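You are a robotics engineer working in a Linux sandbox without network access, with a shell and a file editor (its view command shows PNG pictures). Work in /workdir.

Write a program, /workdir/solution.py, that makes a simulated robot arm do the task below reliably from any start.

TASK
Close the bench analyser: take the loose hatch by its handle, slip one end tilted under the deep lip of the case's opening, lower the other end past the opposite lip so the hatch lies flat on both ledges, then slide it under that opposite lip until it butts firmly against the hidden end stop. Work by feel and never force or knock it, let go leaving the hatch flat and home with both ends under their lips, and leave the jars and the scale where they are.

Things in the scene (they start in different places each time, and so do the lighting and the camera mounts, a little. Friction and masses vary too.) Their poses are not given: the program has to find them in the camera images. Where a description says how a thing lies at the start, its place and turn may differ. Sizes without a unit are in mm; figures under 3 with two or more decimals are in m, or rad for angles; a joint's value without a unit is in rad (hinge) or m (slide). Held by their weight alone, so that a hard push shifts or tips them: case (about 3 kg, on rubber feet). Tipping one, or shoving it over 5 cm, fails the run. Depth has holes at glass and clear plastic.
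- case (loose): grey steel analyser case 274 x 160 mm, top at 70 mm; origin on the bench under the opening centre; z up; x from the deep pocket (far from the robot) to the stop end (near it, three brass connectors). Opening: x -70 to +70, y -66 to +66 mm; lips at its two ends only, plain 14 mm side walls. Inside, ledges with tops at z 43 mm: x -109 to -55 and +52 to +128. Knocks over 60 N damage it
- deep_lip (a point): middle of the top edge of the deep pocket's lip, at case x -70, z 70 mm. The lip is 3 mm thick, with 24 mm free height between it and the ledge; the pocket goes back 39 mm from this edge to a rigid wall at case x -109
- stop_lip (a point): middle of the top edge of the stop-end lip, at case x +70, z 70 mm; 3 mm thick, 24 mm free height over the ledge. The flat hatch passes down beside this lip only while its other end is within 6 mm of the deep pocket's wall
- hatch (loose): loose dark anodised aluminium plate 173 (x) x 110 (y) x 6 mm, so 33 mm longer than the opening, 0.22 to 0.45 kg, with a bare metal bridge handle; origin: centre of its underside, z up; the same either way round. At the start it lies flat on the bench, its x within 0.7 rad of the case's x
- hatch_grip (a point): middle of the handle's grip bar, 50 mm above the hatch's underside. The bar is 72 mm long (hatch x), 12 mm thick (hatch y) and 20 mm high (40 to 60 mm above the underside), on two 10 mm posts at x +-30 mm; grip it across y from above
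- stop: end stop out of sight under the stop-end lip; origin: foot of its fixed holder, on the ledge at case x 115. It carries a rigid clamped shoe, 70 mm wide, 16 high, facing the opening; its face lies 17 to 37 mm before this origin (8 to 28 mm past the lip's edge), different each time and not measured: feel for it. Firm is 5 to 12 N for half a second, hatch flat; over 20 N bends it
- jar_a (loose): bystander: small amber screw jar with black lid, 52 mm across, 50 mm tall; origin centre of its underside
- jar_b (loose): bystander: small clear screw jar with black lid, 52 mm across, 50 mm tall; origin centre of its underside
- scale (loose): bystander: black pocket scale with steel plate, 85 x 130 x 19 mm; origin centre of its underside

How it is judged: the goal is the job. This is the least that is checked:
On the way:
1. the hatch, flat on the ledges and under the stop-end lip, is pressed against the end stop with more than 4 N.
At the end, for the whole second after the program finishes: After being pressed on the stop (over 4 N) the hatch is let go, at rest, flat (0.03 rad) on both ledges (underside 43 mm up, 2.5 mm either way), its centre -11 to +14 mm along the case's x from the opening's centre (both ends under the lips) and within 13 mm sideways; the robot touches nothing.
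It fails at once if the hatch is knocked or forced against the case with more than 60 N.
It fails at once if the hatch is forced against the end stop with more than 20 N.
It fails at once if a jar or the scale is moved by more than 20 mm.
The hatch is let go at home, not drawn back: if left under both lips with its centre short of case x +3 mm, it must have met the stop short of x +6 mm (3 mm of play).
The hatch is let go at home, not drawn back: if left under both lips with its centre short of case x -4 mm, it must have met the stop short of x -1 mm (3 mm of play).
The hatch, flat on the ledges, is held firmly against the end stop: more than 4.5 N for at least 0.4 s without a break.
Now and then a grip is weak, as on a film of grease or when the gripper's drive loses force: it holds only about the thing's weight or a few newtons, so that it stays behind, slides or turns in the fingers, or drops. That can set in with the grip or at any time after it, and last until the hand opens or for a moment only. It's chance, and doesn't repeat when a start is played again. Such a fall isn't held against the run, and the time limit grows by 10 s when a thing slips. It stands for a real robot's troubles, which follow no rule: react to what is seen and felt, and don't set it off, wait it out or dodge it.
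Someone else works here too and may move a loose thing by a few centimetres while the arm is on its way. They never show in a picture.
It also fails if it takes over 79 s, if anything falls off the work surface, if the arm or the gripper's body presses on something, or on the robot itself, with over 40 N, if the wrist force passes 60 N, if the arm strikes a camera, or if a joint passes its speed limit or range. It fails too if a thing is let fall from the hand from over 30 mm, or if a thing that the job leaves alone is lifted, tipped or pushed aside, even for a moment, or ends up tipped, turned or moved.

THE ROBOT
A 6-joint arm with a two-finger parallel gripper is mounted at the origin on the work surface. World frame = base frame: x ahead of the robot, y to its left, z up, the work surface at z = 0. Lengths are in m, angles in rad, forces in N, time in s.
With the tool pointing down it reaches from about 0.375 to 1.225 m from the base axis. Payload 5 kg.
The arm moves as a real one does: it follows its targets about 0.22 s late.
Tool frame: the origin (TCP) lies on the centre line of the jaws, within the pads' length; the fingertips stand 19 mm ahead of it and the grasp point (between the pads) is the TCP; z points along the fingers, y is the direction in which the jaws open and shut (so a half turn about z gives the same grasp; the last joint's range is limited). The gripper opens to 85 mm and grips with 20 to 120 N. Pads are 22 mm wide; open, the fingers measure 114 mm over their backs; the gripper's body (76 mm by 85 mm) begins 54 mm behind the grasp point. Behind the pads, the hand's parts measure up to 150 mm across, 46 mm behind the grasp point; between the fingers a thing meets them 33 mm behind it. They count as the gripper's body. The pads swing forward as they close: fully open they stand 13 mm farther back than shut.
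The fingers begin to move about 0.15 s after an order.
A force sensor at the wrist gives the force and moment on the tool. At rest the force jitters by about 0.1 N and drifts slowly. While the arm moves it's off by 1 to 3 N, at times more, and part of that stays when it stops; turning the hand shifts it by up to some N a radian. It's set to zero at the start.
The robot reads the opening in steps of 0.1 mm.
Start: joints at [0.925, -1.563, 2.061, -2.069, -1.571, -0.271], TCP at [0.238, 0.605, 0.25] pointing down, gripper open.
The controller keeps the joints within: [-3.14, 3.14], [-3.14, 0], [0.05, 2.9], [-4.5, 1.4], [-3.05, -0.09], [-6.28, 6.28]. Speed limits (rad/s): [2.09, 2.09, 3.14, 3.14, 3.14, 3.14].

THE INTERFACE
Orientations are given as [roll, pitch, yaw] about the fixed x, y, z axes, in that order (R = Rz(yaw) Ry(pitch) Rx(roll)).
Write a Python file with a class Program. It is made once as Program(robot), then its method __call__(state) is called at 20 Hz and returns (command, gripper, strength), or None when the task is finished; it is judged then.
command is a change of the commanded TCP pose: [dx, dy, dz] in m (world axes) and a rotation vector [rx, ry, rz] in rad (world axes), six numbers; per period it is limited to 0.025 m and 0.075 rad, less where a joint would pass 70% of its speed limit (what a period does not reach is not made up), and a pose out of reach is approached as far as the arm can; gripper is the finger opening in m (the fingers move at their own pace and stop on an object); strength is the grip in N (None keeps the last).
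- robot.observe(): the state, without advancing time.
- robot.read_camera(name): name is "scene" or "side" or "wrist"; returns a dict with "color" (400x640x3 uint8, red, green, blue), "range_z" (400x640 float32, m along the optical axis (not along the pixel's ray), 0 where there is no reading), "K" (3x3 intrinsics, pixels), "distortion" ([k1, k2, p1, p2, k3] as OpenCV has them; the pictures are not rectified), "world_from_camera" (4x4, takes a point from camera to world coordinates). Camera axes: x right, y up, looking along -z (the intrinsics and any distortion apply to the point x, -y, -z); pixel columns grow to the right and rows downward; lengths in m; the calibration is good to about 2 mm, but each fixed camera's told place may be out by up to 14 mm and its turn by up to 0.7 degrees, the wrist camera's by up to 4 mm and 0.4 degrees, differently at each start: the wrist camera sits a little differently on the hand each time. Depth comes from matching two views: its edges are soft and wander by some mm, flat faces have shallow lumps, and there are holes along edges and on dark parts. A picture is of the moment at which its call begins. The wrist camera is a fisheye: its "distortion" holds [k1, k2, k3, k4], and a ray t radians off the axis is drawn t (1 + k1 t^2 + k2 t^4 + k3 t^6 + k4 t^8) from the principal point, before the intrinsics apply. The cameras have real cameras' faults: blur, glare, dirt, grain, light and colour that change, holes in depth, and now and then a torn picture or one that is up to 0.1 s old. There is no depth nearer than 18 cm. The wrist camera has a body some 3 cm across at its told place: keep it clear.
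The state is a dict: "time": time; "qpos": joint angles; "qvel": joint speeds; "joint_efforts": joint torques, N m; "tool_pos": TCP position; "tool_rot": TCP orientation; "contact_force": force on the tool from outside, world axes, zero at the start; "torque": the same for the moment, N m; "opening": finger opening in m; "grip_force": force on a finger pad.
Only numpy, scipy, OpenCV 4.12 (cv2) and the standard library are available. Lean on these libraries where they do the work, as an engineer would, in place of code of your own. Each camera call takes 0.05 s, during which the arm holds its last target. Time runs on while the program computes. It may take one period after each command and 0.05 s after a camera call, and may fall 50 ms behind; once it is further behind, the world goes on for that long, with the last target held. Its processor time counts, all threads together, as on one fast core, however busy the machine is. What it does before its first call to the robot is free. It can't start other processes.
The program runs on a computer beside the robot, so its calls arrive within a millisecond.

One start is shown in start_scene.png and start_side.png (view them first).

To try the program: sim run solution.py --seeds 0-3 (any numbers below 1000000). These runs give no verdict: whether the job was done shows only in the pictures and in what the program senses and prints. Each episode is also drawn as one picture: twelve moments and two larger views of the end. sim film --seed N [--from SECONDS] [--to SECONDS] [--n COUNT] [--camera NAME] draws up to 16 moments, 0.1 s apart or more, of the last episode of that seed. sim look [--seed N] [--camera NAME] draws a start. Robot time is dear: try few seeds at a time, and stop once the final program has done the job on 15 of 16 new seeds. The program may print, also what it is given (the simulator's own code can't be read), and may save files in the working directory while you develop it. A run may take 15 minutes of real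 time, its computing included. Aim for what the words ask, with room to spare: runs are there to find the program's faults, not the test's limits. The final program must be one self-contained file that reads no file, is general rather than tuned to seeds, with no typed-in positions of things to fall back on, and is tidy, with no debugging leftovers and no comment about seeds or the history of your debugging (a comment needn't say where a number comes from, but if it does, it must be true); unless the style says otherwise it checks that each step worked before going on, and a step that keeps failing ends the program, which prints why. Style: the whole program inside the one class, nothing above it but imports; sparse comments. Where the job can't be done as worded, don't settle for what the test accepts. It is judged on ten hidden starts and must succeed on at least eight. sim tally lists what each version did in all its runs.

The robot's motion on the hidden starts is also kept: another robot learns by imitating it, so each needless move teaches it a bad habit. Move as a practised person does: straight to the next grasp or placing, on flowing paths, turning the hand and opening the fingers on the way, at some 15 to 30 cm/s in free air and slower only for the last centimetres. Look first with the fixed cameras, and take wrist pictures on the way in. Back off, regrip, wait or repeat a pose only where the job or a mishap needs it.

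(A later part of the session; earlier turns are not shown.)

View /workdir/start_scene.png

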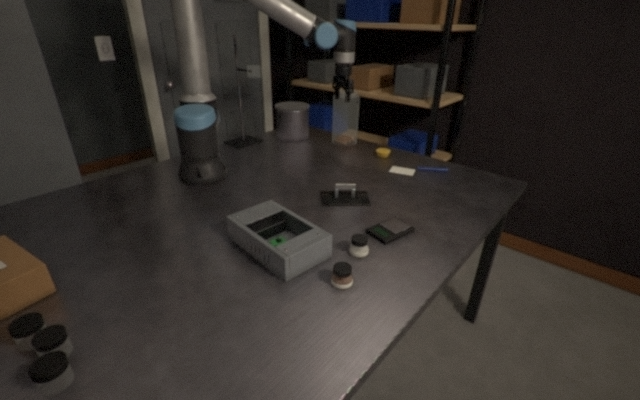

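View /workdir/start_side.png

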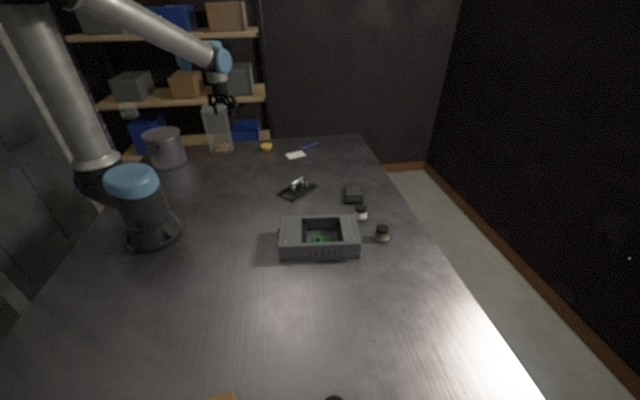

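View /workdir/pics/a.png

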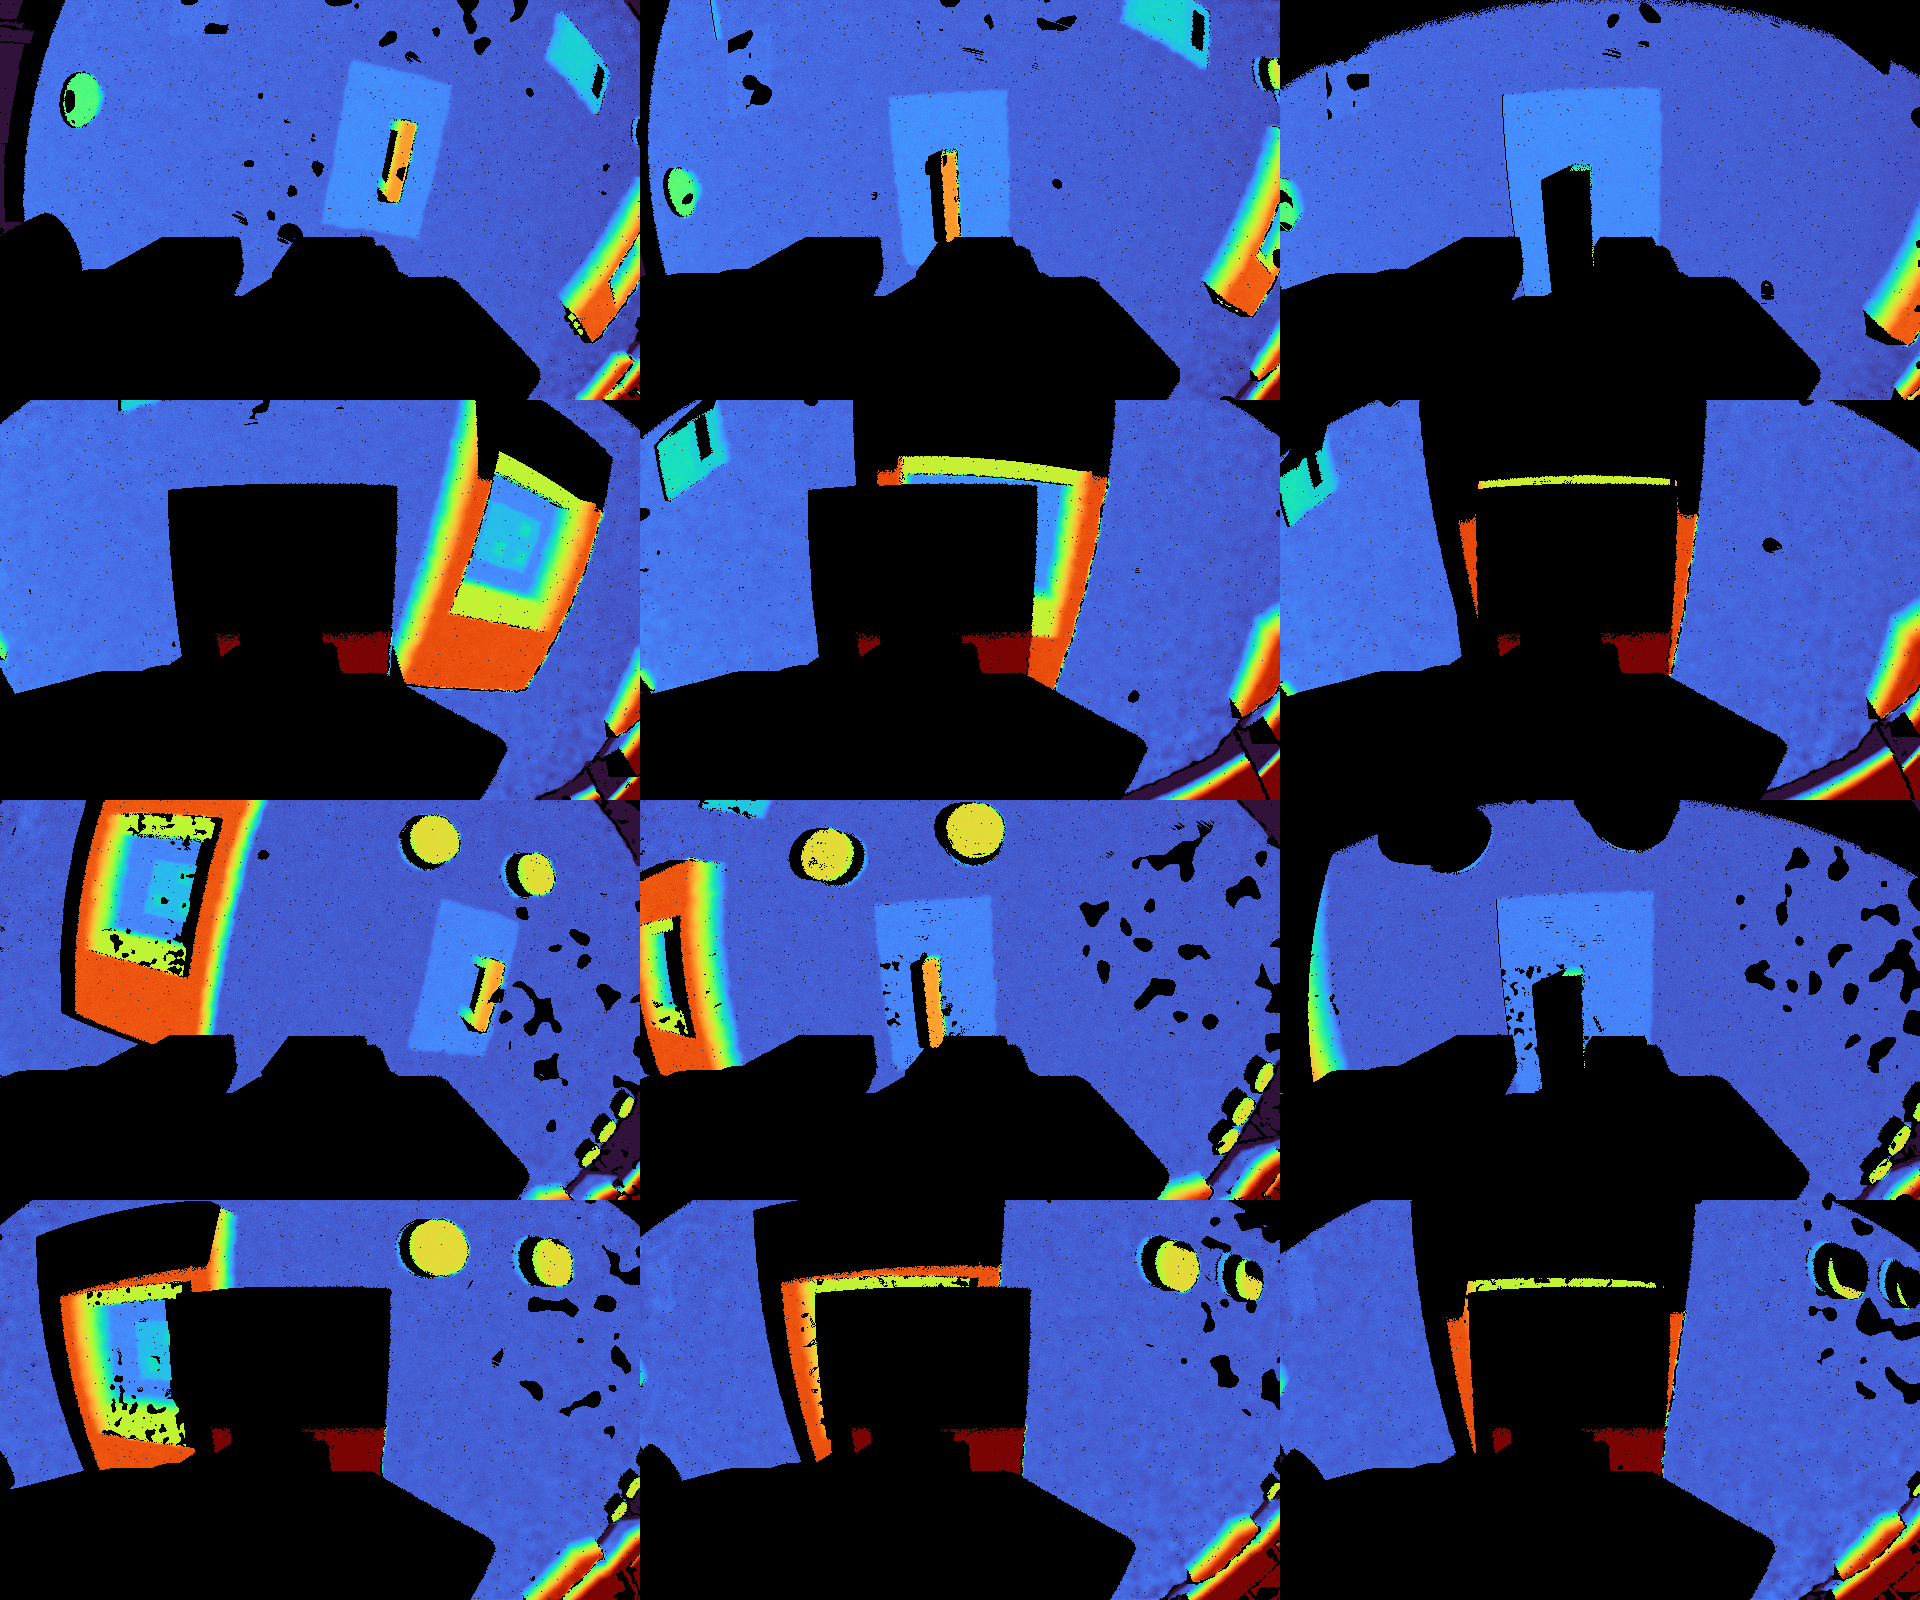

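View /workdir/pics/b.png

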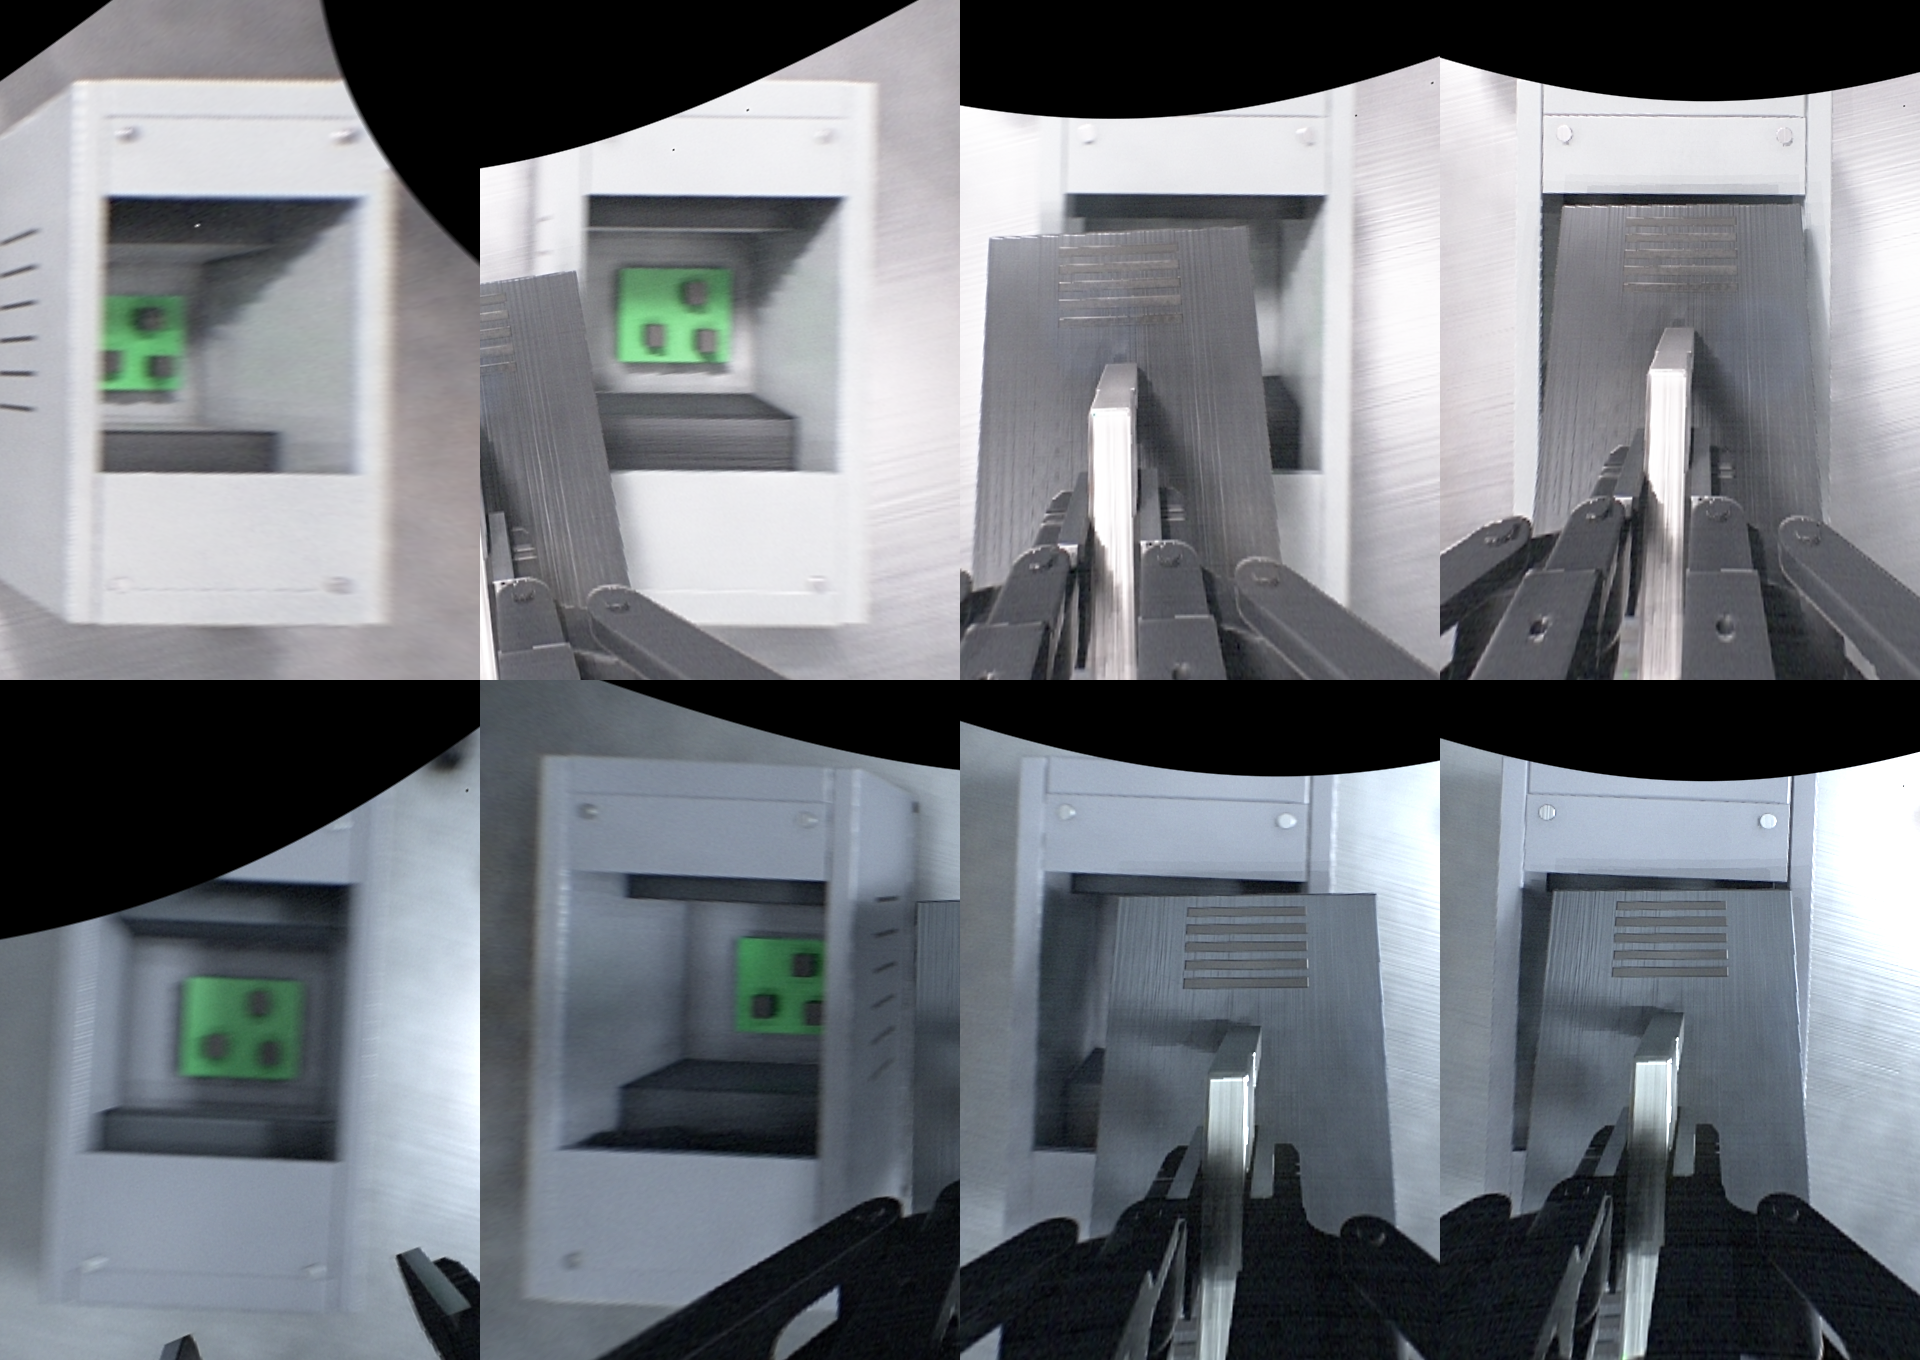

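```bash
cd /workdir; cat > solution.py <<'E'
from collections import deque
from types import SimpleNamespace

import cv2
import numpy as np
from scipy import ndimage, optimize
from scipy.spatial.transform import Rotation


class Program:
    """Fits the hatch into the analyser case. Poses are 4x4 matrices, units m, rad, N and s."""

    DT, LAG = 0.05, 0.22
    LEVER = 0.25  # path length that one radian of turning counts for
    HALF_X, HALF_Y, PLATE, GRIP_Z, BAR_TOP = 0.0865, 0.055, 0.006, 0.05, 0.06
    TOP, LEDGE, LIP, WALL, BODY_X = 0.07, 0.043, 0.07, -0.109, 0.01
    TILT, CARRY_Z = 0.2, 0.105
    OPEN, STRENGTH = 0.05, 80.0
    FIRM, REST = 8.5, 2.0  # push on the end stop, load on the ledges
    DOWN = np.diag([1.0, -1.0, -1.0, 1.0])
    TRIES = 6

    class Mishap(Exception):
        """A step did not work; the job goes on from a fresh look and a fresh grip."""

    def __init__(self, robot):
        self.robot = robot
        self.rays, self.mount_errors = {}, []
        self.rng = np.random.default_rng(0)
        self.forces = deque(maxlen=9)
        self.opening = self.OPEN
        self.held = None  # the hatch's pose in the tool frame
        self.grasp = self.pose(0, 0, self.GRIP_Z, pitch=np.pi)
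        self.job = self.run()

    def __call__(self, state):
        self.state = state
        self.tool = self.pose(*state["tool_pos"], *state["tool_rot"])
        self.forces.append(np.array(state["contact_force"]))
        return next(self.job, None)

    # The job

    def run(self):
        self.target = self.tool.copy()
        self.case, self.hatch = None, None
        for _ in range(self.TRIES):
            try:
                if self.hatch is None:
                    self.survey()
                yield from self.fetch()
                yield from self.install()
                yield from self.withdraw()
                self.check_home()
                print("The hatch is home.")
                return
            except self.Mishap as why:
                trouble = str(why)
            print(f"{self.state['time']:.1f} s: {trouble}")
            yield from self.recover()
        print(f"Giving up after {self.TRIES} tries: {trouble}")

    def fetch(self):
        """Goes to the handle, following it in the wrist pictures, and grips it."""
        self.sighting, self.sure = None, False

        def route():
            grip = self.hatch @ self.grasp
            return [(grip @ self.pose(0, 0, -0.1), 0.27),
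                    (grip @ self.pose(0, 0, -0.015), 0.15), (grip, 0.07)]

        def look():
            away = self.tool[:3, 3] - (self.hatch @ self.grasp)[:3, 3]
            if np.linalg.norm(away) > 0.45 or np.linalg.norm(away) < 0.05:
                return False
            return self.believe("hatch", self.find_hatch(self.snap("wrist"), self.hatch))

        try:
            yield from self.travel(route, look, wait_for="hatch")
        finally:
            if not self.sure:
                self.hatch = None
        self.opening = 0.0
        for _ in range(30):
            yield self.command(self.target)
            if self.state["grip_force"] > 10 or self.state["opening"] < 0.005:
                break
        yield self.command(self.target)
        if not 0.008 < self.state["opening"] < 0.016:
            raise self.Mishap("the fingers did not close on the handle")
        shot = self.snap("wrist")
        seen = self.align(shot, self.hatch, self.hatch_edges(), {0: 0.006, 1: 0.008, 5: 0.04})
        self.hatch = seen.pose
        self.held = np.linalg.inv(shot.tool) @ self.hatch
        self.doubts = 0

    def install(self):
        x, y, z, tilt, skew = self.lie()
        square = abs(y) < 0.015 and abs(skew) < 0.15 and abs(z - self.LEDGE) < 0.005
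        if square and abs(tilt) < 0.04:
            yield from self.travel(lambda: [(self.stance(x, self.LEDGE + 0.001, 0), 0.03)])
        else:
            if square and x < -0.058 and 0.1 < tilt < 0.3:
                yield from self.travel(lambda: [(self.stance(x, 0.048, self.TILT), 0.04),
                                                (self.stance(-0.103, 0.048, self.TILT), 0.04)],
                                       self.watch_grip, limit=8)
            else:
                yield from self.carry_in()
            yield from self.lay_flat()
        yield from self.slide_home()

    def carry_in(self):
        """Lifts the hatch, carries it over the opening and slips its far end under the deep lip."""
        self.sighting, self.sure = None, False
        lift = self.way_out()

        def route():
            return lift + [(self.stance(-0.06, self.CARRY_Z, 0), 0.25),
                           (self.stance(-0.06, 0.076, self.TILT), 0.12),
                           (self.stance(-0.06, 0.053, self.TILT), 0.06),
                           (self.stance(-0.103, 0.048, self.TILT), 0.05)]

        def look():
            shot = self.snap("wrist")
            self.watch_grip(shot)
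            x, y, z, _, _ = self.lie()
            if abs(y) < 0.02 and x < -0.064 and z < self.TOP:
                return False
            return self.believe("case", self.find_case(shot))

        yield from self.travel(route, look, wait_for="case", gate=len(lift))

    def way_out(self):
        """Legs that free the hatch from any lip it has fallen under and raise it clear."""
        hatch, legs = self.hatch.copy(), []
        for side in (-1, 1):
            ends = self.place(np.linalg.inv(self.case) @ hatch,
                              [[side * self.HALF_X, y, 0] for y in (-self.HALF_Y, self.HALF_Y)])
            under = [side * x - self.LIP + 0.006 for x, y, z in ends
                     if abs(y) < 0.07 and abs(x) < 0.12 and 0.035 < z < 0.064]
            if under and max(under) > 0:
                hatch = self.pose(0, 0, 0.003) @ hatch @ self.pose(-side * max(under), 0, 0)
                legs.append((hatch @ np.linalg.inv(self.held), 0.04))
        lowest = hatch[2, 3] - np.abs(hatch[2, :2]) @ [self.HALF_X, self.HALF_Y]
        hatch = self.pose(0, 0, self.CARRY_Z - lowest) @ hatch
        return legs + [(hatch @ np.linalg.inv(self.held), 0.18)]

    def lay_flat(self):
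        """Feels for the pocket's wall, then swings the near end down past the stop-end lip."""
        along = self.case[:3, 0]
        if not (yield from self.feel(-along, 0.006, 0.011)):
            raise self.Mishap("the pocket's wall was not felt")
        x, _, _, tilt, _ = self.lie()
        error = x - self.PLATE * np.sin(tilt) - self.WALL
        if abs(error) > 0.006:
            raise self.Mishap("the hatch caught short of the pocket's wall")
        self.case = self.case @ self.pose(error, 0, 0)
        x = self.WALL + 0.003
        yield from self.travel(lambda: [(self.stance(x, 0.047, 0.8 * self.TILT), 0.05),
                                        (self.stance(x, self.LEDGE + 0.002, 0), 0.06)],
                               self.watch_grip, limit=7)

    def slide_home(self):
        """Lands the hatch on the ledges, slides it to the stop and holds it there firmly."""
        along, up = self.case[:3, 0], self.case[:3, 2]
        if not (yield from self.feel(-up, 0.004, 0.006)):
            raise self.Mishap("the ledges were not felt")
        if abs(self.lie()[2] - self.LEDGE) > 0.003:
            raise self.Mishap("the hatch did not come down on the ledges")
        hanging = self.idle @ up

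        def bear():
            return up * np.clip(1e-5 * (self.forces[-1] @ up - hanging - self.REST), -5e-5, 1e-4)

        # No stop can be met before the hatch's centre is at -8.5 mm, or after +11.5 mm.
        while self.lie(self.target)[0] + self.HALF_X < -0.014:
            yield self.nudge(along * 0.015 * self.DT + bear())
        reach = 0.016 - self.HALF_X - self.lie(self.target)[0]
        if not (yield from self.feel(along, 0.005, reach, bear)):
            raise self.Mishap("the end stop was not felt")
        met = self.lie()[0]
        if met + self.HALF_X < -0.012:
            raise self.Mishap("the hatch caught short of the end stop")
        firm_since = np.inf
        for _ in range(70):
            push = (self.idle - self.forces[-1]) @ along
            now = self.state["time"]
            firm_since = min(firm_since, now) if abs(push - self.FIRM) < 2.0 else np.inf
            if now - firm_since > 0.7:
                self.home = self.lie()[0]
                return
            if self.lie()[0] - met > 0.003:
                raise self.Mishap("the handle slid in the fingers at the end stop")
            yield self.nudge(along * np.clip(1.5e-5 * (self.FIRM - push), -2e-4, 1e-4) + bear())
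        raise self.Mishap("no steady push on the end stop")

    def withdraw(self):
        """Lets go and rises far enough for the wrist camera to range the handle."""
        if self.held is not None:
            self.hatch, self.held = self.tool @ self.held, None
        self.opening = self.OPEN
        for _ in range(20):
            if self.state["opening"] > 0.022:
                break
            yield self.command(self.target)
        above = self.target @ self.pose(0, 0, -0.1)
        yield from self.travel(lambda: [(above, 0.18)], limit=25)

    def check_home(self):
        for _ in range(3):
            seen = self.find_hatch(self.snap("wrist"), self.hatch)
            if seen is not None:
                x, y, z, tilt, _ = self.lie(hatch=seen)
                if max(abs(x - self.home), abs(z - self.LEDGE)) < 0.005 and abs(tilt) < 0.03 and abs(y) < 0.012:
                    return
        raise self.Mishap("the hatch is not seen flat and home")

    def recover(self):
        """Rests the hatch, if it is still in the fingers, and lets go of it."""
        self.opening = self.opening if self.state["opening"] > 0.005 else self.OPEN
        try:
            if self.held is not None and self.opening == 0:
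                yield from self.set_down()
        except self.Mishap as why:
            print(f"While setting the hatch down: {why}")
        try:
            if self.held is not None or self.state["opening"] < 0.04:
                yield from self.withdraw()
        except self.Mishap as why:
            print(f"While backing off: {why}")
        yield self.command(self.target)

    def set_down(self):
        x, y, z, tilt, _ = self.lie()
        over = abs(y) < 0.02 and -0.115 < x < -0.05
        if over and z < 0.064:
            lean = np.arctan2(self.TOP - self.LEDGE, self.LIP - x) if x > -0.104 and tilt > 0.11 else 0
            legs = [(self.stance(x, self.LEDGE + 0.002, lean), 0.04)]
        else:
            here = self.tool @ self.held
            spot = self.case @ self.pose(0, 0, self.TOP)
            if self.hatch[2, 3] < 0.003:
                spot = min(spot, self.hatch, key=lambda p: np.linalg.norm(p[:2, 3] - here[:2, 3]))
            height = max(here[2, 3], spot[2, 3] + 0.02) - spot[2, 3]
            legs = [(spot @ self.pose(0, 0, h) @ np.linalg.inv(self.held), v)
                    for h, v in ((height, 0.15), (min(height, 0.02), 0.1), (0.005, 0.04))]
        yield from self.travel(lambda: legs, limit=7)
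        yield from self.feel(np.array([0, 0, -1.0]), 0.008, 0.008)

    # Motion

    def command(self, goal):
        step = np.r_[goal[:3, 3] - self.target[:3, 3],
                     Rotation.from_matrix(goal[:3, :3] @ self.target[:3, :3].T).as_rotvec()]
        step /= max(1, np.linalg.norm(step[:3]) / 0.02, np.linalg.norm(step[3:]) / 0.07)
        self.target = self.target.copy()
        self.target[:3, :3] = Rotation.from_rotvec(step[3:]).as_matrix() @ self.target[:3, :3]
        self.target[:3, 3] += step[:3]
        return step, self.opening, self.STRENGTH

    def nudge(self, shift):
        return self.command(self.pose(*shift) @ self.target)

    def travel(self, route, look=None, wait_for=None, gate=0, limit=12):
        """Flows along route(), a list of (tool pose, speed) that pictures may keep changing.

        A leading point runs along the legs and the arm is sent to its running mean, which rounds
        the corners. It passes the end of leg `gate` only once `wait_for` has been seen, and goes
        back there when look() reports that the thing has moved.
        """
        lead = self.coordinates(self.target)
        trail = deque([lead] * 8, maxlen=8)
        leg, waited = 0, 0.0
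        clock = looked = self.state["time"] - self.DT
        while True:
            if look and self.state["time"] - looked > 0.22:
                looked = self.state["time"]
                if look() and leg > gate:
                    leg, lead = gate, self.coordinates(self.target)
                    trail.extend([lead] * 8)
            if np.linalg.norm(self.forces[-1] - self.baseline()) > limit:
                yield self.command(self.tool)
                raise self.Mishap("something is in the way")
            if self.held is not None and self.state["opening"] < 0.006:
                raise self.Mishap("the hatch has left the fingers")
            legs, now = route(), self.robot.observe()["time"]
            for _ in range(int(np.clip(round((now - clock) / self.DT), 1, 2))):
                goal, speed = legs[leg]
                gap = self.coordinates(goal) - lead
                length = max(np.linalg.norm(gap[:3]), self.LEVER * np.linalg.norm(gap[3:]))
                there = length <= speed * self.DT
                lead = lead + gap * (1 if there else speed * self.DT / length)
                lead[:2] *= max(1, min(0.4, np.hypot(*goal[:2, 3])) / np.hypot(*lead[:2]))
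                trail.append(lead)
                if there and wait_for and leg == gate and not self.sure:
                    waited += self.DT
                    if waited > 2:
                        raise self.Mishap(f"the wrist camera does not find the {wait_for}")
                elif there and leg < len(legs) - 1:
                    leg += 1
            clock = now
            yield self.command(self.pose(*np.mean(trail, axis=0)) @ self.DOWN)
            if leg == len(legs) - 1 and there and np.abs(trail[0] - lead).max() < 5e-4:
                return

    def feel(self, direction, speed, reach, also=lambda: 0):
        """Creeps on until something pushes back; returns whether it did within reach."""
        start = self.target[:3, 3].copy()
        for _ in range(int((reach / speed + 2 * self.LAG) / self.DT)):
            self.idle = self.baseline()
            if (self.idle - self.forces[-1]) @ direction > 2.0:
                yield self.nudge(-direction * speed * self.LAG * 0.8)
                return True
            if self.state["opening"] < 0.006:
                raise self.Mishap("the hatch has left the fingers")
            moving = (self.target[:3, 3] - start) @ direction < reach
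            yield self.nudge(direction * speed * self.DT * moving + also())
        return False

    def baseline(self):
        """The force of a moment ago, which carries the sensor's wandering offset."""
        return np.median(list(self.forces)[:5], axis=0)

    # Geometry

    @staticmethod
    def pose(x, y, z, roll=0.0, pitch=0.0, yaw=0.0):
        matrix = np.eye(4)
        matrix[:3, :3] = Rotation.from_euler("xyz", [roll, pitch, yaw]).as_matrix()
        matrix[:3, 3] = x, y, z
        return matrix

    @staticmethod
    def place(pose, points):
        return np.asarray(points) @ pose[:3, :3].T + pose[:3, 3]

    @staticmethod
    def box(xy, half_x, half_y):
        """Distance outside a centred rectangle, negative inside it."""
        return np.maximum(np.abs(xy[..., 0]) - half_x, np.abs(xy[..., 1]) - half_y)

    def coordinates(self, tool):
        return np.r_[tool[:3, 3], Rotation.from_matrix((tool @ self.DOWN)[:3, :3]).as_euler("xyz")]

    def stance(self, x, z, tilt):
        """Tool pose that has the hatch's far bottom edge at case (x, z), near end raised by tilt."""
        hatch = self.pose(x, 0, z, pitch=-tilt) @ self.pose(self.HALF_X, 0, 0)
        return self.case @ hatch @ np.linalg.inv(self.held)

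    def lie(self, tool=None, hatch=None):
        """The hatch's far bottom edge in the case's frame: x, y, z, tilt and skew."""
        if hatch is None:
            hatch = (self.tool if tool is None else tool) @ self.held
        edge = np.linalg.inv(self.case) @ hatch @ self.pose(-self.HALF_X, 0, 0)
        return (*edge[:3, 3], np.arcsin(edge[2, 0]), np.arctan2(edge[1, 0], edge[0, 0]))

    def apart(self, a, b):
        corners = [[x, y, 0] for x in (-self.HALF_X, self.HALF_X) for y in (-self.HALF_Y, self.HALF_Y)]
        return np.linalg.norm(self.place(a, corners) - self.place(b, corners), axis=1).max()

    def top_face(self, xy):
        return np.maximum(self.box(xy - [self.BODY_X, 0], 0.137, 0.08), -self.box(xy, self.LIP, 0.066))

    def plate_face(self, xy):
        return self.box(xy, self.HALF_X, self.HALF_Y)

    def hatch_edges(self):
        ys, xs = (-0.035, 0, 0.035), (-0.07, -0.045, -0.02, 0.005)
        return np.array([(-self.HALF_X, y, self.PLATE, -1, 0, 0.014, 0) for y in ys]
                        + [(x, s * self.HALF_Y, self.PLATE, 0, s, 0.011, 0) for x in xs for s in (-1, 1)]
                        + [(-0.036, y, self.BAR_TOP, -1, 0, 0.002, 0) for y in (-0.002, 0.002)]
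                        + [(-0.027, s * 0.006, self.BAR_TOP, 0, s, 0.007, 0) for s in (-1, 1)])

    def lip_edges(self):
        return np.array([(-self.LIP, y, self.TOP, 1, 0, 0.008, -1) for y in np.linspace(-0.05, 0.05, 6)]
                        + [(x, s * 0.08, self.TOP, 0, s, 0.009, 0) for x in (-0.1, -0.08) for s in (-1, 1)])

    # Vision

    def snap(self, name):
        """A picture with its world points, the camera's told pose corrected by the bench plane."""
        state = self.robot.observe()
        raw = self.robot.read_camera(name)
        wrist = name == "wrist"
        shot = SimpleNamespace(K=np.array(raw["K"]), D=np.array(raw["distortion"], float), fisheye=wrist,
                               tool=self.pose(*state["tool_pos"], *state["tool_rot"]))
        stride = 2 if wrist else 1
        depth = raw["range_z"][::stride, ::stride].ravel()
        if name not in self.rays:
            pixels = np.mgrid[0:400:stride, 0:640:stride][::-1].reshape(2, -1).T.astype(np.float32)
            undistort = cv2.fisheye.undistortPoints if wrist else cv2.undistortPoints
            flat = undistort(np.ascontiguousarray(pixels[:, None]), shot.K, shot.D)[:, 0]
            self.rays[name] = np.c_[flat[:, 0], -flat[:, 1], -np.ones(len(flat))]
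        keep = np.flatnonzero((depth > 0) & (depth < (0.7 if wrist else 2.0)))
        local = self.rays[name][keep] * depth[keep, None]
        told = np.array(raw["world_from_camera"])
        error = self.level(told, local[::20], 0.45 if wrist else 2.0)
        if wrist:
            if error is not None and self.held is None:
                self.mount_errors.append(error)
            error = np.median(self.mount_errors, axis=0) if self.mount_errors else None
        shot.T = told if error is None else told @ self.pose(*error)
        points = self.place(shot.T, local)
        shot.points = points[(points[:, 2] > -0.02) & (points[:, 2] < 0.2)]
        shot.shade = np.log(cv2.cvtColor(raw["color"], cv2.COLOR_RGB2GRAY).astype(np.float32) + 8)
        return shot

    def level(self, told, local, radius):
        """The change of a camera's pose, in its own frame, that puts the bench at z = 0."""
        points = self.place(told, local) - [*told[:2, 3], 0]
        points = points[np.hypot(points[:, 0], points[:, 1]) < radius]
        rows, plane = np.c_[points[:, :2], np.ones(len(points))], np.zeros(3)
        for band in (0.035, 0.012, 0.006, 0.003, 0.003):
            near = np.abs(points[:, 2] - rows @ plane) < band
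            if near.sum() < 200:
                return None
            plane = np.linalg.lstsq(rows[near], points[near, 2], rcond=None)[0]
        return np.r_[[0, 0, -plane[2]] @ told[:3, :3], [-plane[1], plane[0], 0] @ told[:3, :3]]

    def project(self, shot, points):
        local = (points.reshape(-1, 3) - shot.T[:3, 3]) @ shot.T[:3, :3] * [1, -1, -1]
        flat = local[:, :2] / np.maximum(local[:, 2:], 1e-3)
        if shot.fisheye:
            pixels = cv2.fisheye.distortPoints(flat[:, None], shot.K, shot.D)
        else:
            r2 = (flat ** 2).sum(1, keepdims=True)
            pixels = flat * np.polyval([*shot.D[[4, 1, 0]], 1], r2) * shot.K.diagonal()[:2] + shot.K[:2, 2]
        return pixels.reshape(*points.shape[:-1], 2)

    def sample(self, shot, points):
        pixels = self.project(shot, points)
        return ndimage.map_coordinates(shot.shade, [pixels[..., 1], pixels[..., 0]], order=1, mode="nearest")

    @staticmethod
    def clusters(points, cell, least):
        if len(points) < least:
            return []
        index = tuple(((points[:, :2] - points[:, :2].min(0)) / cell).astype(int).T)
        grid = np.zeros((index[0].max() + 1, index[1].max() + 1), bool)
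        grid[index] = True
        labels = ndimage.label(ndimage.binary_dilation(grid), np.ones((3, 3)))[0][index]
        return [points[labels == i] for i in np.flatnonzero(np.bincount(labels) >= least)]

    def survey(self):
        """Finds the case and the hatch, to a centimetre or two, with the fixed cameras."""
        shots = [self.snap("scene"), self.snap("side")]
        points = np.vstack([shot.points[shot.points[:, 2] > 0.035] for shot in shots])
        radius = np.hypot(points[:, 0], points[:, 1])
        points = points[(radius > 0.3) & (radius < 1.1) & (points[:, 0] > 0.15)]
        if self.case is None:
            self.case = self.rough_case(points[np.abs(points[:, 2] - self.TOP) < 0.01])
        beside = self.box(self.place(np.linalg.inv(self.case), points) - [self.BODY_X, 0, 0], 0.16, 0.11) > 0
        self.hatch = self.rough_hatch(shots, points[beside & (points[:, 2] < 0.07)])

    def rough_case(self, points):
        fits = []
        yaws = np.arange(-1.2, 1.2, 0.02)
        axes = np.array([[np.cos(yaws), np.sin(yaws)], [-np.sin(yaws), np.cos(yaws)]])
        for blob in self.clusters(points, 0.005, 300):
            low, high = np.percentile(blob[::len(blob) // 300, :2] @ axes, [1.5, 98.5], axis=1)
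            i = np.argmin((high - low).prod(0))
            centre = (high + low)[:, i] / 2 @ axes[:, :, i]
            fits.append((np.abs((high - low)[:, i] - [0.274, 0.16]).sum(), *centre, yaws[i]))
        if not fits or min(fits)[0] > 0.08:
            raise self.Mishap("the fixed cameras do not find the case")
        _, x, y, yaw = min(fits)
        return self.pose(x, y, 0, yaw=yaw + np.pi) @ self.pose(-self.BODY_X, 0, 0)

    def rough_hatch(self, shots, points):
        """Of the things as tall as the handle, the one that stands on a dark plate."""
        t = np.linspace(-0.7, 0.7, 5)
        rims = np.array([[np.c_[t * self.HALF_X, 0 * t + s * (self.HALF_Y + d), 0 * t] for s in (-1, 1)]
                         + [np.c_[0 * t + s * (self.HALF_X + d), t * self.HALF_Y, 0 * t] for s in (-1, 1)]
                         for d in (-0.014, 0.014)])
        turns = [self.case @ self.pose(0, 0, 0, yaw=yaw) for yaw in np.linspace(-0.9, 0.9, 13)]
        rims = np.array([rims @ turn[:3, :3].T for turn in turns])
        shifts = np.mgrid[-2:3, -2:3, 0:1].reshape(3, -1).T * 0.009
        best, hatch = 0.6, None
        for blob in self.clusters(points, 0.005, 20):
            if np.ptp(blob[:, :2], axis=0).max() > 0.16:
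                continue
            centre = np.r_[np.median(blob[:, :2], axis=0), 0]
            score = 0
            for shot in shots:
                shade = self.sample(shot, rims + (centre + shifts + [0, 0, self.PLATE])[:, None, None, None, None])
                contrast = np.clip(shade[:, :, 1] - shade[:, :, 0], -0.4, 0.4).mean(-1)
                score = score + (contrast.mean(-1) + contrast.min(-1)).max(0)
            if score.max() > best:
                best, hatch = score.max(), turns[score.argmax()].copy()
                hatch[:3, 3] = centre
        if hatch is None:
            raise self.Mishap("the fixed cameras do not find the hatch")
        return hatch

    def believe(self, name, seen):
        """Takes a sighting that agrees with the belief or the last sighting; True if it is a jump."""
        if seen is None:
            return False
        last, self.sighting = self.sighting, seen
        jump = self.apart(seen, getattr(self, name))
        if jump < 0.006 or (last is not None and self.apart(seen, last) < 0.006):
            setattr(self, name, seen)
            self.sure = True
            return jump > 0.01
        return False

    def find_hatch(self, shot, guess):
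        """Looks in the depth near the guess for a plate, at any slope, with the handle above it."""
        points = shot.points[(np.hypot(*(shot.points[:, :2] - guess[:2, 3]).T) < 0.2) & (shot.points[:, 2] > 0.003)]
        local = self.place(np.linalg.inv(self.case), points)
        on_case = (self.top_face(local[:, :2]) < 0.004) & (local[:, 2] < self.TOP + 0.003) & (local[:, 2] > 0.01)
        rest = points[~on_case]
        rest = rest[::len(rest) // 1500 + 1]
        for _ in range(4):
            if len(rest) < 60:
                break
            a, b, c = rest[self.rng.integers(len(rest), size=(3, 150))]
            normals = np.cross(b - a, c - a)
            normals /= np.linalg.norm(normals, axis=1, keepdims=True) + 1e-12
            inliers = np.abs(rest @ normals.T - (a * normals).sum(1)) < 0.0015
            flat = inliers[:, np.argmax(inliers.sum(0) * (np.abs(normals[:, 2]) > 0.6))]
            plate, rest = rest[flat], rest[~flat]
            hatch = self.handle_over(plate, points) if len(plate) > 40 else None
            if hatch is not None:
                return self.fit_face(shot, hatch, self.PLATE, self.plate_face, 0.002)
        return None

    def handle_over(self, plate, points):
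        centre = plate.mean(0)
        normal = np.linalg.eigh(np.cov(plate.T))[1][:, 0]
        normal = normal * np.sign(normal[2])
        if normal[2] > 0.9995 and abs(centre[2] - self.PLATE) < 0.003:
            normal, centre[2] = np.array([0, 0, 1.0]), self.PLATE
        height = (points - centre) @ normal + self.PLATE
        for bar in self.clusters(points[np.abs(height - self.BAR_TOP + 0.001) < 0.005], 0.005, 25):
            bar = bar - np.outer((bar - centre) @ normal + self.PLATE, normal)
            along = np.linalg.eigh(np.cov(bar.T))[1][:, 2]
            along = along * np.sign(along @ self.case[:3, 0])
            hatch = np.eye(4)
            hatch[:3] = np.c_[along, np.cross(normal, along), normal, bar.mean(0)]
            low, high = np.percentile(self.place(np.linalg.inv(hatch), bar)[:, :2], [1, 99], axis=0)
            hatch = hatch @ self.pose(*(low + high) / 2, 0)
            inside = self.plate_face(self.place(np.linalg.inv(hatch), plate)) < 0.01
            if 0.045 < high[0] - low[0] < 0.09 and high[1] - low[1] < 0.025 and inside.mean() > 0.6:
                return hatch
        return None

    def split(self, shot, pose, height, band):
        """In a plane of the pose's frame: points found on it, and where rays passed through it."""
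        inverse = np.linalg.inv(pose @ self.pose(0, 0, height))
        points, eye = self.place(inverse, shot.points), self.place(inverse, shot.T[:3, 3])
        below = points[points[:, 2] < -2 * band]
        through = eye[:2] + (below[:, :2] - eye[:2]) * (eye[2] / (eye[2] - below[:, 2:]))
        return points[np.abs(points[:, 2]) < band, :2], through

    def fit_face(self, shot, pose, height, outline, band):
        """Shifts and turns a pose in its plane until a flat face fits the depth; None if it does not."""
        on, through = self.split(shot, pose, height, band)
        on, through = on[np.abs(outline(on)) < 0.012], through[np.abs(outline(through)) < 0.012]
        if min(len(on), len(through)) < 100:
            return None
        on, through = on[::len(on) // 600 + 1], through[::len(through) // 600 + 1]
        points, sign = np.r_[on, through], np.r_[np.ones(len(on)), -np.ones(len(through))]

        def misfit(p):
            cos, sin = np.cos(p[2] / 100), np.sin(p[2] / 100)
            return 1000 * sign * outline((points - p[:2] / 1000) @ [[cos, -sin], [sin, cos]])

        p = optimize.least_squares(lambda p: np.r_[np.logaddexp(0, misfit(p)), 0.3 * p], np.zeros(3),
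                                   loss="soft_l1", ftol=1e-4, max_nfev=15).x
        if (misfit(p) > 3).mean() > 0.06:
            return None
        return pose @ self.pose(p[0] / 1000, p[1] / 1000, 0, yaw=p[2] / 100)

    def find_case(self, shot):
        """Matches the case's top face in the depth, then sharpens the deep lip by its colour edge."""
        on, through = self.split(shot, self.case, self.TOP, 0.003)
        if shot.T[2, 3] - self.TOP < 0.195:
            case = self.case
        else:
            cell, half = 0.004, np.array([56, 40])
            grid = np.zeros(2 * half + 1, np.float32)
            for points, value in ((through, -1), (on, 1)):
                index = np.rint(points / cell).astype(int)
                grid[tuple((index[(np.abs(index) <= half).all(1)] + half).T)] = value
            cells = np.moveaxis(np.mgrid[-42:43, -26:27], 0, -1) * cell
            matches = []
            for yaw in np.linspace(-0.3, 0.3, 11):
                distance = self.top_face(cells @ self.pose(0, 0, 0, yaw=yaw)[:2, :2])
                template = np.where(distance < 0, 1, -1.0 * (distance < 0.016)).astype(np.float32)
                scores = cv2.matchTemplate(grid, template, cv2.TM_CCORR)
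                shift = np.moveaxis(np.mgrid[-14:15, -14:15], 0, -1)
                scores = scores - 2 * np.linalg.norm(shift, axis=-1) - 50 * abs(yaw)
                matches.append((scores.max(), *shift.reshape(-1, 2)[scores.argmax()] * cell, yaw))
            score, x, y, yaw = max(matches)
            if score < 350:
                return None
            case = self.fit_face(shot, self.case @ self.pose(x, y, 0, yaw=yaw), self.TOP, self.top_face, 0.003)
            if case is None:
                return None
        lip = self.pose(-self.LIP, 0, 0)
        edges = self.lip_edges() + [self.LIP, 0, 0, 0, 0, 0, 0]
        seen = self.align(shot, case @ lip, edges, {0: 0.004, 1: 0.002, 5: 0.03})
        if (seen.strength[:6] > 0.5).sum() >= 5:
            return seen.pose @ np.linalg.inv(lip)
        return None if case is self.case else case

    def align(self, shot, pose, edges, spans):
        """Searches three of a pose's six freedoms, within spans, for the best fit to colour edges.

        An edge is (x, y, z, normal x, normal y, half length, sign of the step or 0 for either).
        """
        middle, normal = edges[:, :3], np.c_[edges[:, 3:5], 0 * edges[:, 0]]
        tangent = np.cross(normal, [0, 0, 1]) * edges[:, 5:6]
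        offsets = np.linspace(-0.016, 0.016, 81)
        patch = (middle[:, None, None] + normal[:, None, None] * offsets[:, None, None]
                 + tangent[:, None, None] * np.linspace(-1, 1, 8)[:, None])
        slope = ndimage.gaussian_filter1d(self.sample(shot, self.place(pose, patch)).mean(-1), 1.5, order=1)
        slope = np.where(edges[:, 6:] == 0, np.abs(slope), np.maximum(slope * edges[:, 6:], 0))
        response = slope / (slope + 0.025)

        def pixels(points, change=np.zeros(6)):
            return self.project(shot, self.place(pose @ self.pose(*change), points))

        base = pixels(middle)
        across = (pixels(middle + tangent * 0.01) - base) @ [[0, -1], [1, 0]]
        per_metre = ((pixels(middle + normal * 1e-3) - base) * across).sum(1) / 1e-3
        axes, span = list(spans), np.array(list(spans.values()))
        rates = np.array([((pixels(middle, np.eye(6)[i] * 1e-3) - base) * across).sum(1) / 1e-3 / per_metre
                          for i in axes])

        def strengths(changes):
            shifts = changes @ rates
            return np.array([np.interp(shifts[:, i], offsets, r, 0, 0) for i, r in enumerate(response)]).T

        best = np.zeros(3)
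        for scale in (1, 0.2):
            changes = best + np.mgrid[-8:9, -8:9, -8:9].reshape(3, -1).T / 8 * span * scale
            best = changes[np.argmax(strengths(changes).sum(1) - 0.4 * np.linalg.norm(changes / span, axis=1))]
        change = np.zeros(6)
        change[axes] = best
        strength, unmoved = strengths(np.array([best, 0 * best]))
        return SimpleNamespace(pose=pose @ self.pose(*change), strength=strength,
                               gain=strength.sum() - unmoved.sum())

    def watch_grip(self, shot=None):
        """Checks in a wrist picture that the hatch has not slid or turned in the fingers."""
        shot = shot or self.snap("wrist")
        hatch = shot.tool @ self.held
        edges = self.hatch_edges()
        x, y, z, _, _ = self.lie(hatch=hatch)
        if abs(y) < 0.02 and x < -0.064 and 0.035 < z < self.TOP:
            edges = edges[3:]
        seen = self.align(shot, hatch, edges, {0: 0.01, 2: 0.012, 4: 0.15})
        moved = seen.gain > 2 and self.apart(seen.pose, hatch) > 0.003
        self.doubts = self.doubts + 1 if moved else 0
        if self.doubts >= 2:
            self.held = np.linalg.inv(shot.tool) @ seen.pose
            raise self.Mishap("the hatch has slipped in the fingers")
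        return False
E
cat > off.py <<'E'
import pickle,time,numpy as np,sys
from solution import Program
from scipy.spatial.transform import Rotation as Ro
np.set_printoptions(precision=1,suppress=True,linewidth=200)
def f(T): return None if T is None else np.r_[T[:3,3]*1000,np.degrees(Ro.from_matrix(T[:3,:3]).as_euler('xyz'))]
class R:
    def observe(s): return s.st
    def read_camera(s,n): return s.c[n]
if __name__=='__main__':
  for i in range(6):
    r=R();p=Program(r);d=pickle.load(open(f'data/a{i}.pkl','rb'));r.st=d['st'];r.c=d;p.case=None
    t=time.time();p.survey();print(i,f(p.case),f(p.hatch),time.time()-t)
    if i>1: continue
    sh,log,sv=pickle.load(open(('data/b_0.553.pkl','data/b_0.558.pkl')[i],'rb'))
    for k,(tag,st,c) in enumerate(sh):
        r.st=st;r.c={'wrist':c};t=time.time();s=p.snap('wrist');t1=time.time()
        if k<16:
            h=p.find_hatch(s,p.hatch);print(k,tag,f(h),'%.0f %.0f ms'%((t1-t)*1e3,(time.time()-t1)*1e3))
            if h is not None:p.hatch=h
        elif k==16:
            a=p.align(s,p.hatch,p.hatch_edges(),{0:.006,1:.008,5:.04});p.held=np.linalg.inv(s.tool)@a.pose
            print(f(a.pose),f(p.held),a.strength,a.gain,np.array(p.mount_errors[-3:])*1000)
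        else:
            h=s.tool@p.held;a=p.align(s,h,p.hatch_edges(),{0:.01,2:.012,4:.15});t2=time.time()
            c=p.find_case(s)
            print(k,tag,f(np.linalg.inv(h)@a.pose),'%.1f %.1f'%(a.gain,a.strength.sum()),f(c),'%.0f %.0f %.0f ms'%((t1-t)*1e3,(t2-t1)*1e3,(time.time()-t2)*1e3))
            if c is not None:p.case=c
E
OMP_NUM_THREADS=1 python3 off.py
```

```text
0 [ 562.4 -171.     0.     0.     0.   165.1] [ 498.8  346.7    0.     0.     0.  -160.5] 0.3908233642578125
0 app [ 499.   342.     0.     0.     0.  -164.9] 64 16 ms
1 app [ 498.9  341.4    0.     0.     0.  -164.9] 12 17 ms
2 app [ 499.   341.5    0.     0.     0.  -165.2] 4 14 ms
3 app [ 498.7  341.1    0.     0.     0.  -164.3] 8 14 ms
4 app [ 498.   340.6    0.     0.     0.  -165.1] 5 14 ms
5 app [ 497.9  341.3    0.     0.     0.  -165.2] 7 16 ms
6 app [ 498.2  341.     0.     0.     0.  -164.9] 12 16 ms
7 app [ 498.   340.8    0.     0.     0.  -164.7] 5 16 ms
8 app [ 497.5  340.7    0.     0.     0.  -165. ] 5 17 ms
9 app [ 497.7  341.     0.     0.     0.  -165. ] 7 16 ms
10 app [ 497.6  340.9    0.     0.     0.  -165.1] 5 19 ms
11 down [ 497.6  340.8    0.     0.     0.  -164.9] 5 15 ms
12 down [ 497.7  340.6    0.     0.     0.  -164.9] 5 17 ms
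13 down [ 497.3  340.8    0.     0.     0.  -165.4] 6 18 ms
14 down None 5 3 ms
15 down None 3 1 ms
[ 498.3  338.6    0.     0.     0.  -165.9] [  -2.8    2.3   50.2 -180.     0.   179.7] [0.8 0.7 0.5 0.8 0.8 0.8 0.8 0.8 0.8 0.8 0.8 0.5 0.6 0.8 0.8] 6.717756367419533 [[-0.   0.4 -1.4  1.8 -5.5 -1.5]
 [-0.   0.3 -1.2  3.4 -5.3 -1.5]
 [-0.   0.4 -1.3  2.2 -5.2 -1.5]]
17 lift [ 0.8 -0.  -1.2  0.  -0.6  0. ] 0.8 12.1 None 3 5 5 ms
18 lift [ 0.7 -0.  -1.2 -0.  -0.6  0. ] 1.1 11.8 None 3 4 5 ms
19 lift [ 0.5  0.  -6.  -0.  -0.4 -0. ] 8.6 12.2 None 4 5 6 ms
20 lift [ 0.5  0.  -1.5  0.  -0.4  0. ] 0.7 12.3 None 5 4 7 ms
21 carry [ 0.5  0.  -1.2  0.  -0.4 -0. ] 0.7 12.5 None 5 5 6 ms
22 carry [ 0.5 -0.  -1.5 -0.  -0.4  0. ] 0.7 12.4 [ 555.2 -159.2    0.     0.     0.   165.2] 5 5 69 ms
23 carry [ 1.  -0.  11.1  0.   0.6 -0. ] 1.9 6.4 [ 556.4 -158.7    0.     0.     0.   164.6] 5 5 64 ms
24 carry [ 0.5  0.  -1.5  0.  -0.4  0. ] 0.8 12.2 [ 556.1 -160.2    0.     0.     0.   163.6] 5 5 64 ms
25 carry [ 0.5  0.  -1.5 -0.  -0.4 -0. ] 0.9 12.2 [ 556.  -160.     0.     0.     0.   164.4] 5 4 75 ms
26 carry [ 0.5  0.  -1.8 -0.  -0.2  0. ] 0.9 12.2 [ 555.7 -162.3    0.     0.     0.   165.2] 5 5 66 ms
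27 carry [1.5 0.  0.  0.  1.1 0. ] 1.3 4.1 [ 555.4 -162.9    0.     0.     0.   165.8] 4 5 65 ms
28 carry [ 0.5 -0.  -1.8 -0.  -0.2  0. ] 0.7 11.9 [ 555.6 -164.4    0.     0.     0.   165.7] 5 5 67 ms
29 carry [ 0.3  0.  -1.2  0.  -0.2 -0. ] 0.5 10.9 [ 556.2 -163.8    0.     0.     0.   165.7] 4 4 67 ms
30 carry [ 0.   0.  -2.1 -0.   0.2 -0. ] 0.7 10.5 [ 556.5 -163.8    0.     0.     0.   165.7] 4 5 67 ms
31 carry [ 2.8  0.  13.2 -0.   2.4 -0. ] 5.0 8.3 [ 556.3 -164.4    0.     0.     0.   165.4] 4 5 64 ms
32 hover [ 0.   0.  -1.5 -0.   0.2 -0. ] 0.4 11.8 [ 556.4 -164.3    0.     0.     0.   166. ] 4 5 70 ms
33 hover [ 0.  -0.  -0.9 -0.   0.  -0. ] 0.2 10.8 [ 556.5 -163.9    0.     0.     0.   166. ] 4 5 6 ms
1 [ 566.5  211.6    0.     0.     0.  -166.2] [ 622.8 -125.4    0.     0.     0.  -166.2] 0.7443397045135498
0 app None 10 3 ms
1 app None 4 2 ms
2 app None 4 3 ms
3 app None 4 3 ms
4 app [ 610.  -117.7    0.     0.     0.  -161.5] 5 13 ms
5 app [ 612.5 -117.     0.     0.     0.  -161.2] 5 13 ms
6 app [ 612.5 -117.2    0.     0.     0.  -161.8] 5 16 ms
7 app [ 613.1 -116.9    0.     0.     0.  -161.8] 5 16 ms
8 app [ 613.4 -117.2    0.     0.     0.  -161.8] 6 17 ms
9 app [ 613.8 -117.     0.     0.     0.  -161.9] 5 17 ms
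10 app [ 614.  -116.9    0.     0.     0.  -161.5] 5 16 ms
11 down [ 614.2 -117.     0.     0.     0.  -161.8] 5 16 ms
12 down [ 614.2 -117.1    0.     0.     0.  -161.6] 5 22 ms
13 down [ 613.8 -117.4    0.     0.     0.  -161.4] 5 17 ms
14 down None 5 3 ms
15 down None 2 1 ms
[ 613.2 -115.5    0.     0.     0.  -161.4] [ -4.7  -2.5  50.2 180.    0.  179.6] [0.8 0.9 0.9 0.5 0.7 0.6 0.7 0.7 0.7 0.7 0.7 0.8 0.9 0.7 0.9] 2.726678693726841 [[-0.   0.1 -0.3  2.  -1.1 -0.3]
 [-0.   0.1 -0.5  1.4 -0.6 -0.2]
 [-0.   0.1 -0.4  1.8 -0.9 -0.3]]
17 lift [-0.5  0.  -2.7 -0.   1.3 -0. ] 1.0 11.8 None 2 4 5 ms
18 lift [-0.5  0.  -2.7 -0.   1.5  0. ] 0.9 11.2 None 3 4 5 ms
19 lift [-0.5 -0.  -3.  -0.   1.5 -0. ] 1.0 11.9 None 4 4 6 ms
20 lift [-0.5 -0.  -3.   0.   1.5  0. ] 1.0 12.2 None 4 4 6 ms
21 carry [-0.5  0.  -7.5  0.   1.5 -0. ] 6.6 12.3 None 4 4 6 ms
22 carry [-0.3 -0.  -3.3 -0.   1.3 -0. ] 0.9 9.8 [ 557.6  222.2    0.     0.     0.  -167.7] 4 4 67 ms
23 carry [-0.2 -0.  -3.   0.   1.3  0. ] 1.1 12.2 [ 557.5  222.4    0.     0.     0.  -167.6] 4 4 65 ms
24 carry [-0.5  0.  -3.   0.   1.5 -0. ] 1.1 12.1 [ 557.4  222.4    0.     0.     0.  -167.5] 4 4 62 ms
25 carry [-0.5 -0.  -3.   0.   1.5  0. ] 1.2 12.1 [ 557.1  222.9    0.     0.     0.  -167.5] 4 5 65 ms
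26 carry [-0.5 -0.  -3.3  0.   1.7 -0. ] 1.3 12.1 [ 556.9  222.7    0.     0.     0.  -167.3] 4 4 62 ms
27 carry [-0.5  0.  -2.1  0.   1.5  0. ] 0.7 11.0 [ 556.7  223.5    0.     0.     0.  -167.6] 4 5 67 ms
28 carry [-0.2  0.  -1.8 -0.  -2.8 -0. ] 0.8 6.8 [ 556.6  223.     0.     0.     0.  -167.2] 4 4 66 ms
29 carry [-0.5  0.  -8.7 -0.  -2.4 -0. ] 3.1 6.6 [ 556.7  223.3    0.     0.     0.  -167.2] 4 5 67 ms
30 carry [ 0.2 -0.   0.3  0.  -5.2  0. ] 1.8 6.2 [ 556.6  222.7    0.     0.     0.  -167.1] 4 5 66 ms
31 carry [ 1.  -0.   4.5  0.  -6.7  0. ] 2.4 6.8 [ 556.5  223.1    0.     0.     0.  -167. ] 4 5 65 ms
32 hover [ 0.   0.  -4.5 -0.   1.7  0. ] 2.7 11.2 [ 556.1  224.     0.     0.     0.  -167.6] 4 5 67 ms
33 hover [ 0.2  0.  -3.6  0.   1.1 -0. ] 2.4 11.8 [ 556.1  224.     0.     0.     0.  -167.6] 4 5 6 ms
2 [ 537.9 -289.5    0.     0.     0.   169.7] [467.  328.5   0.    0.    0.  161.1] 0.1004951000213623
3 [ 520.1  276.     0.     0.     0.  -176.6] [ 406.2 -113.8    0.     0.     0.  -142.2] 0.14200520515441895
4 [ 539.5 -164.1    0.     0.     0.   166.2] [504.8 190.7   0.    0.    0.  166.2] 0.18016886711120605
5 [433.6 259.9   0.    0.    0.  174.3] [464.2 -88.    0.    0.    0.  122.7] 0.22520875930786133
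```

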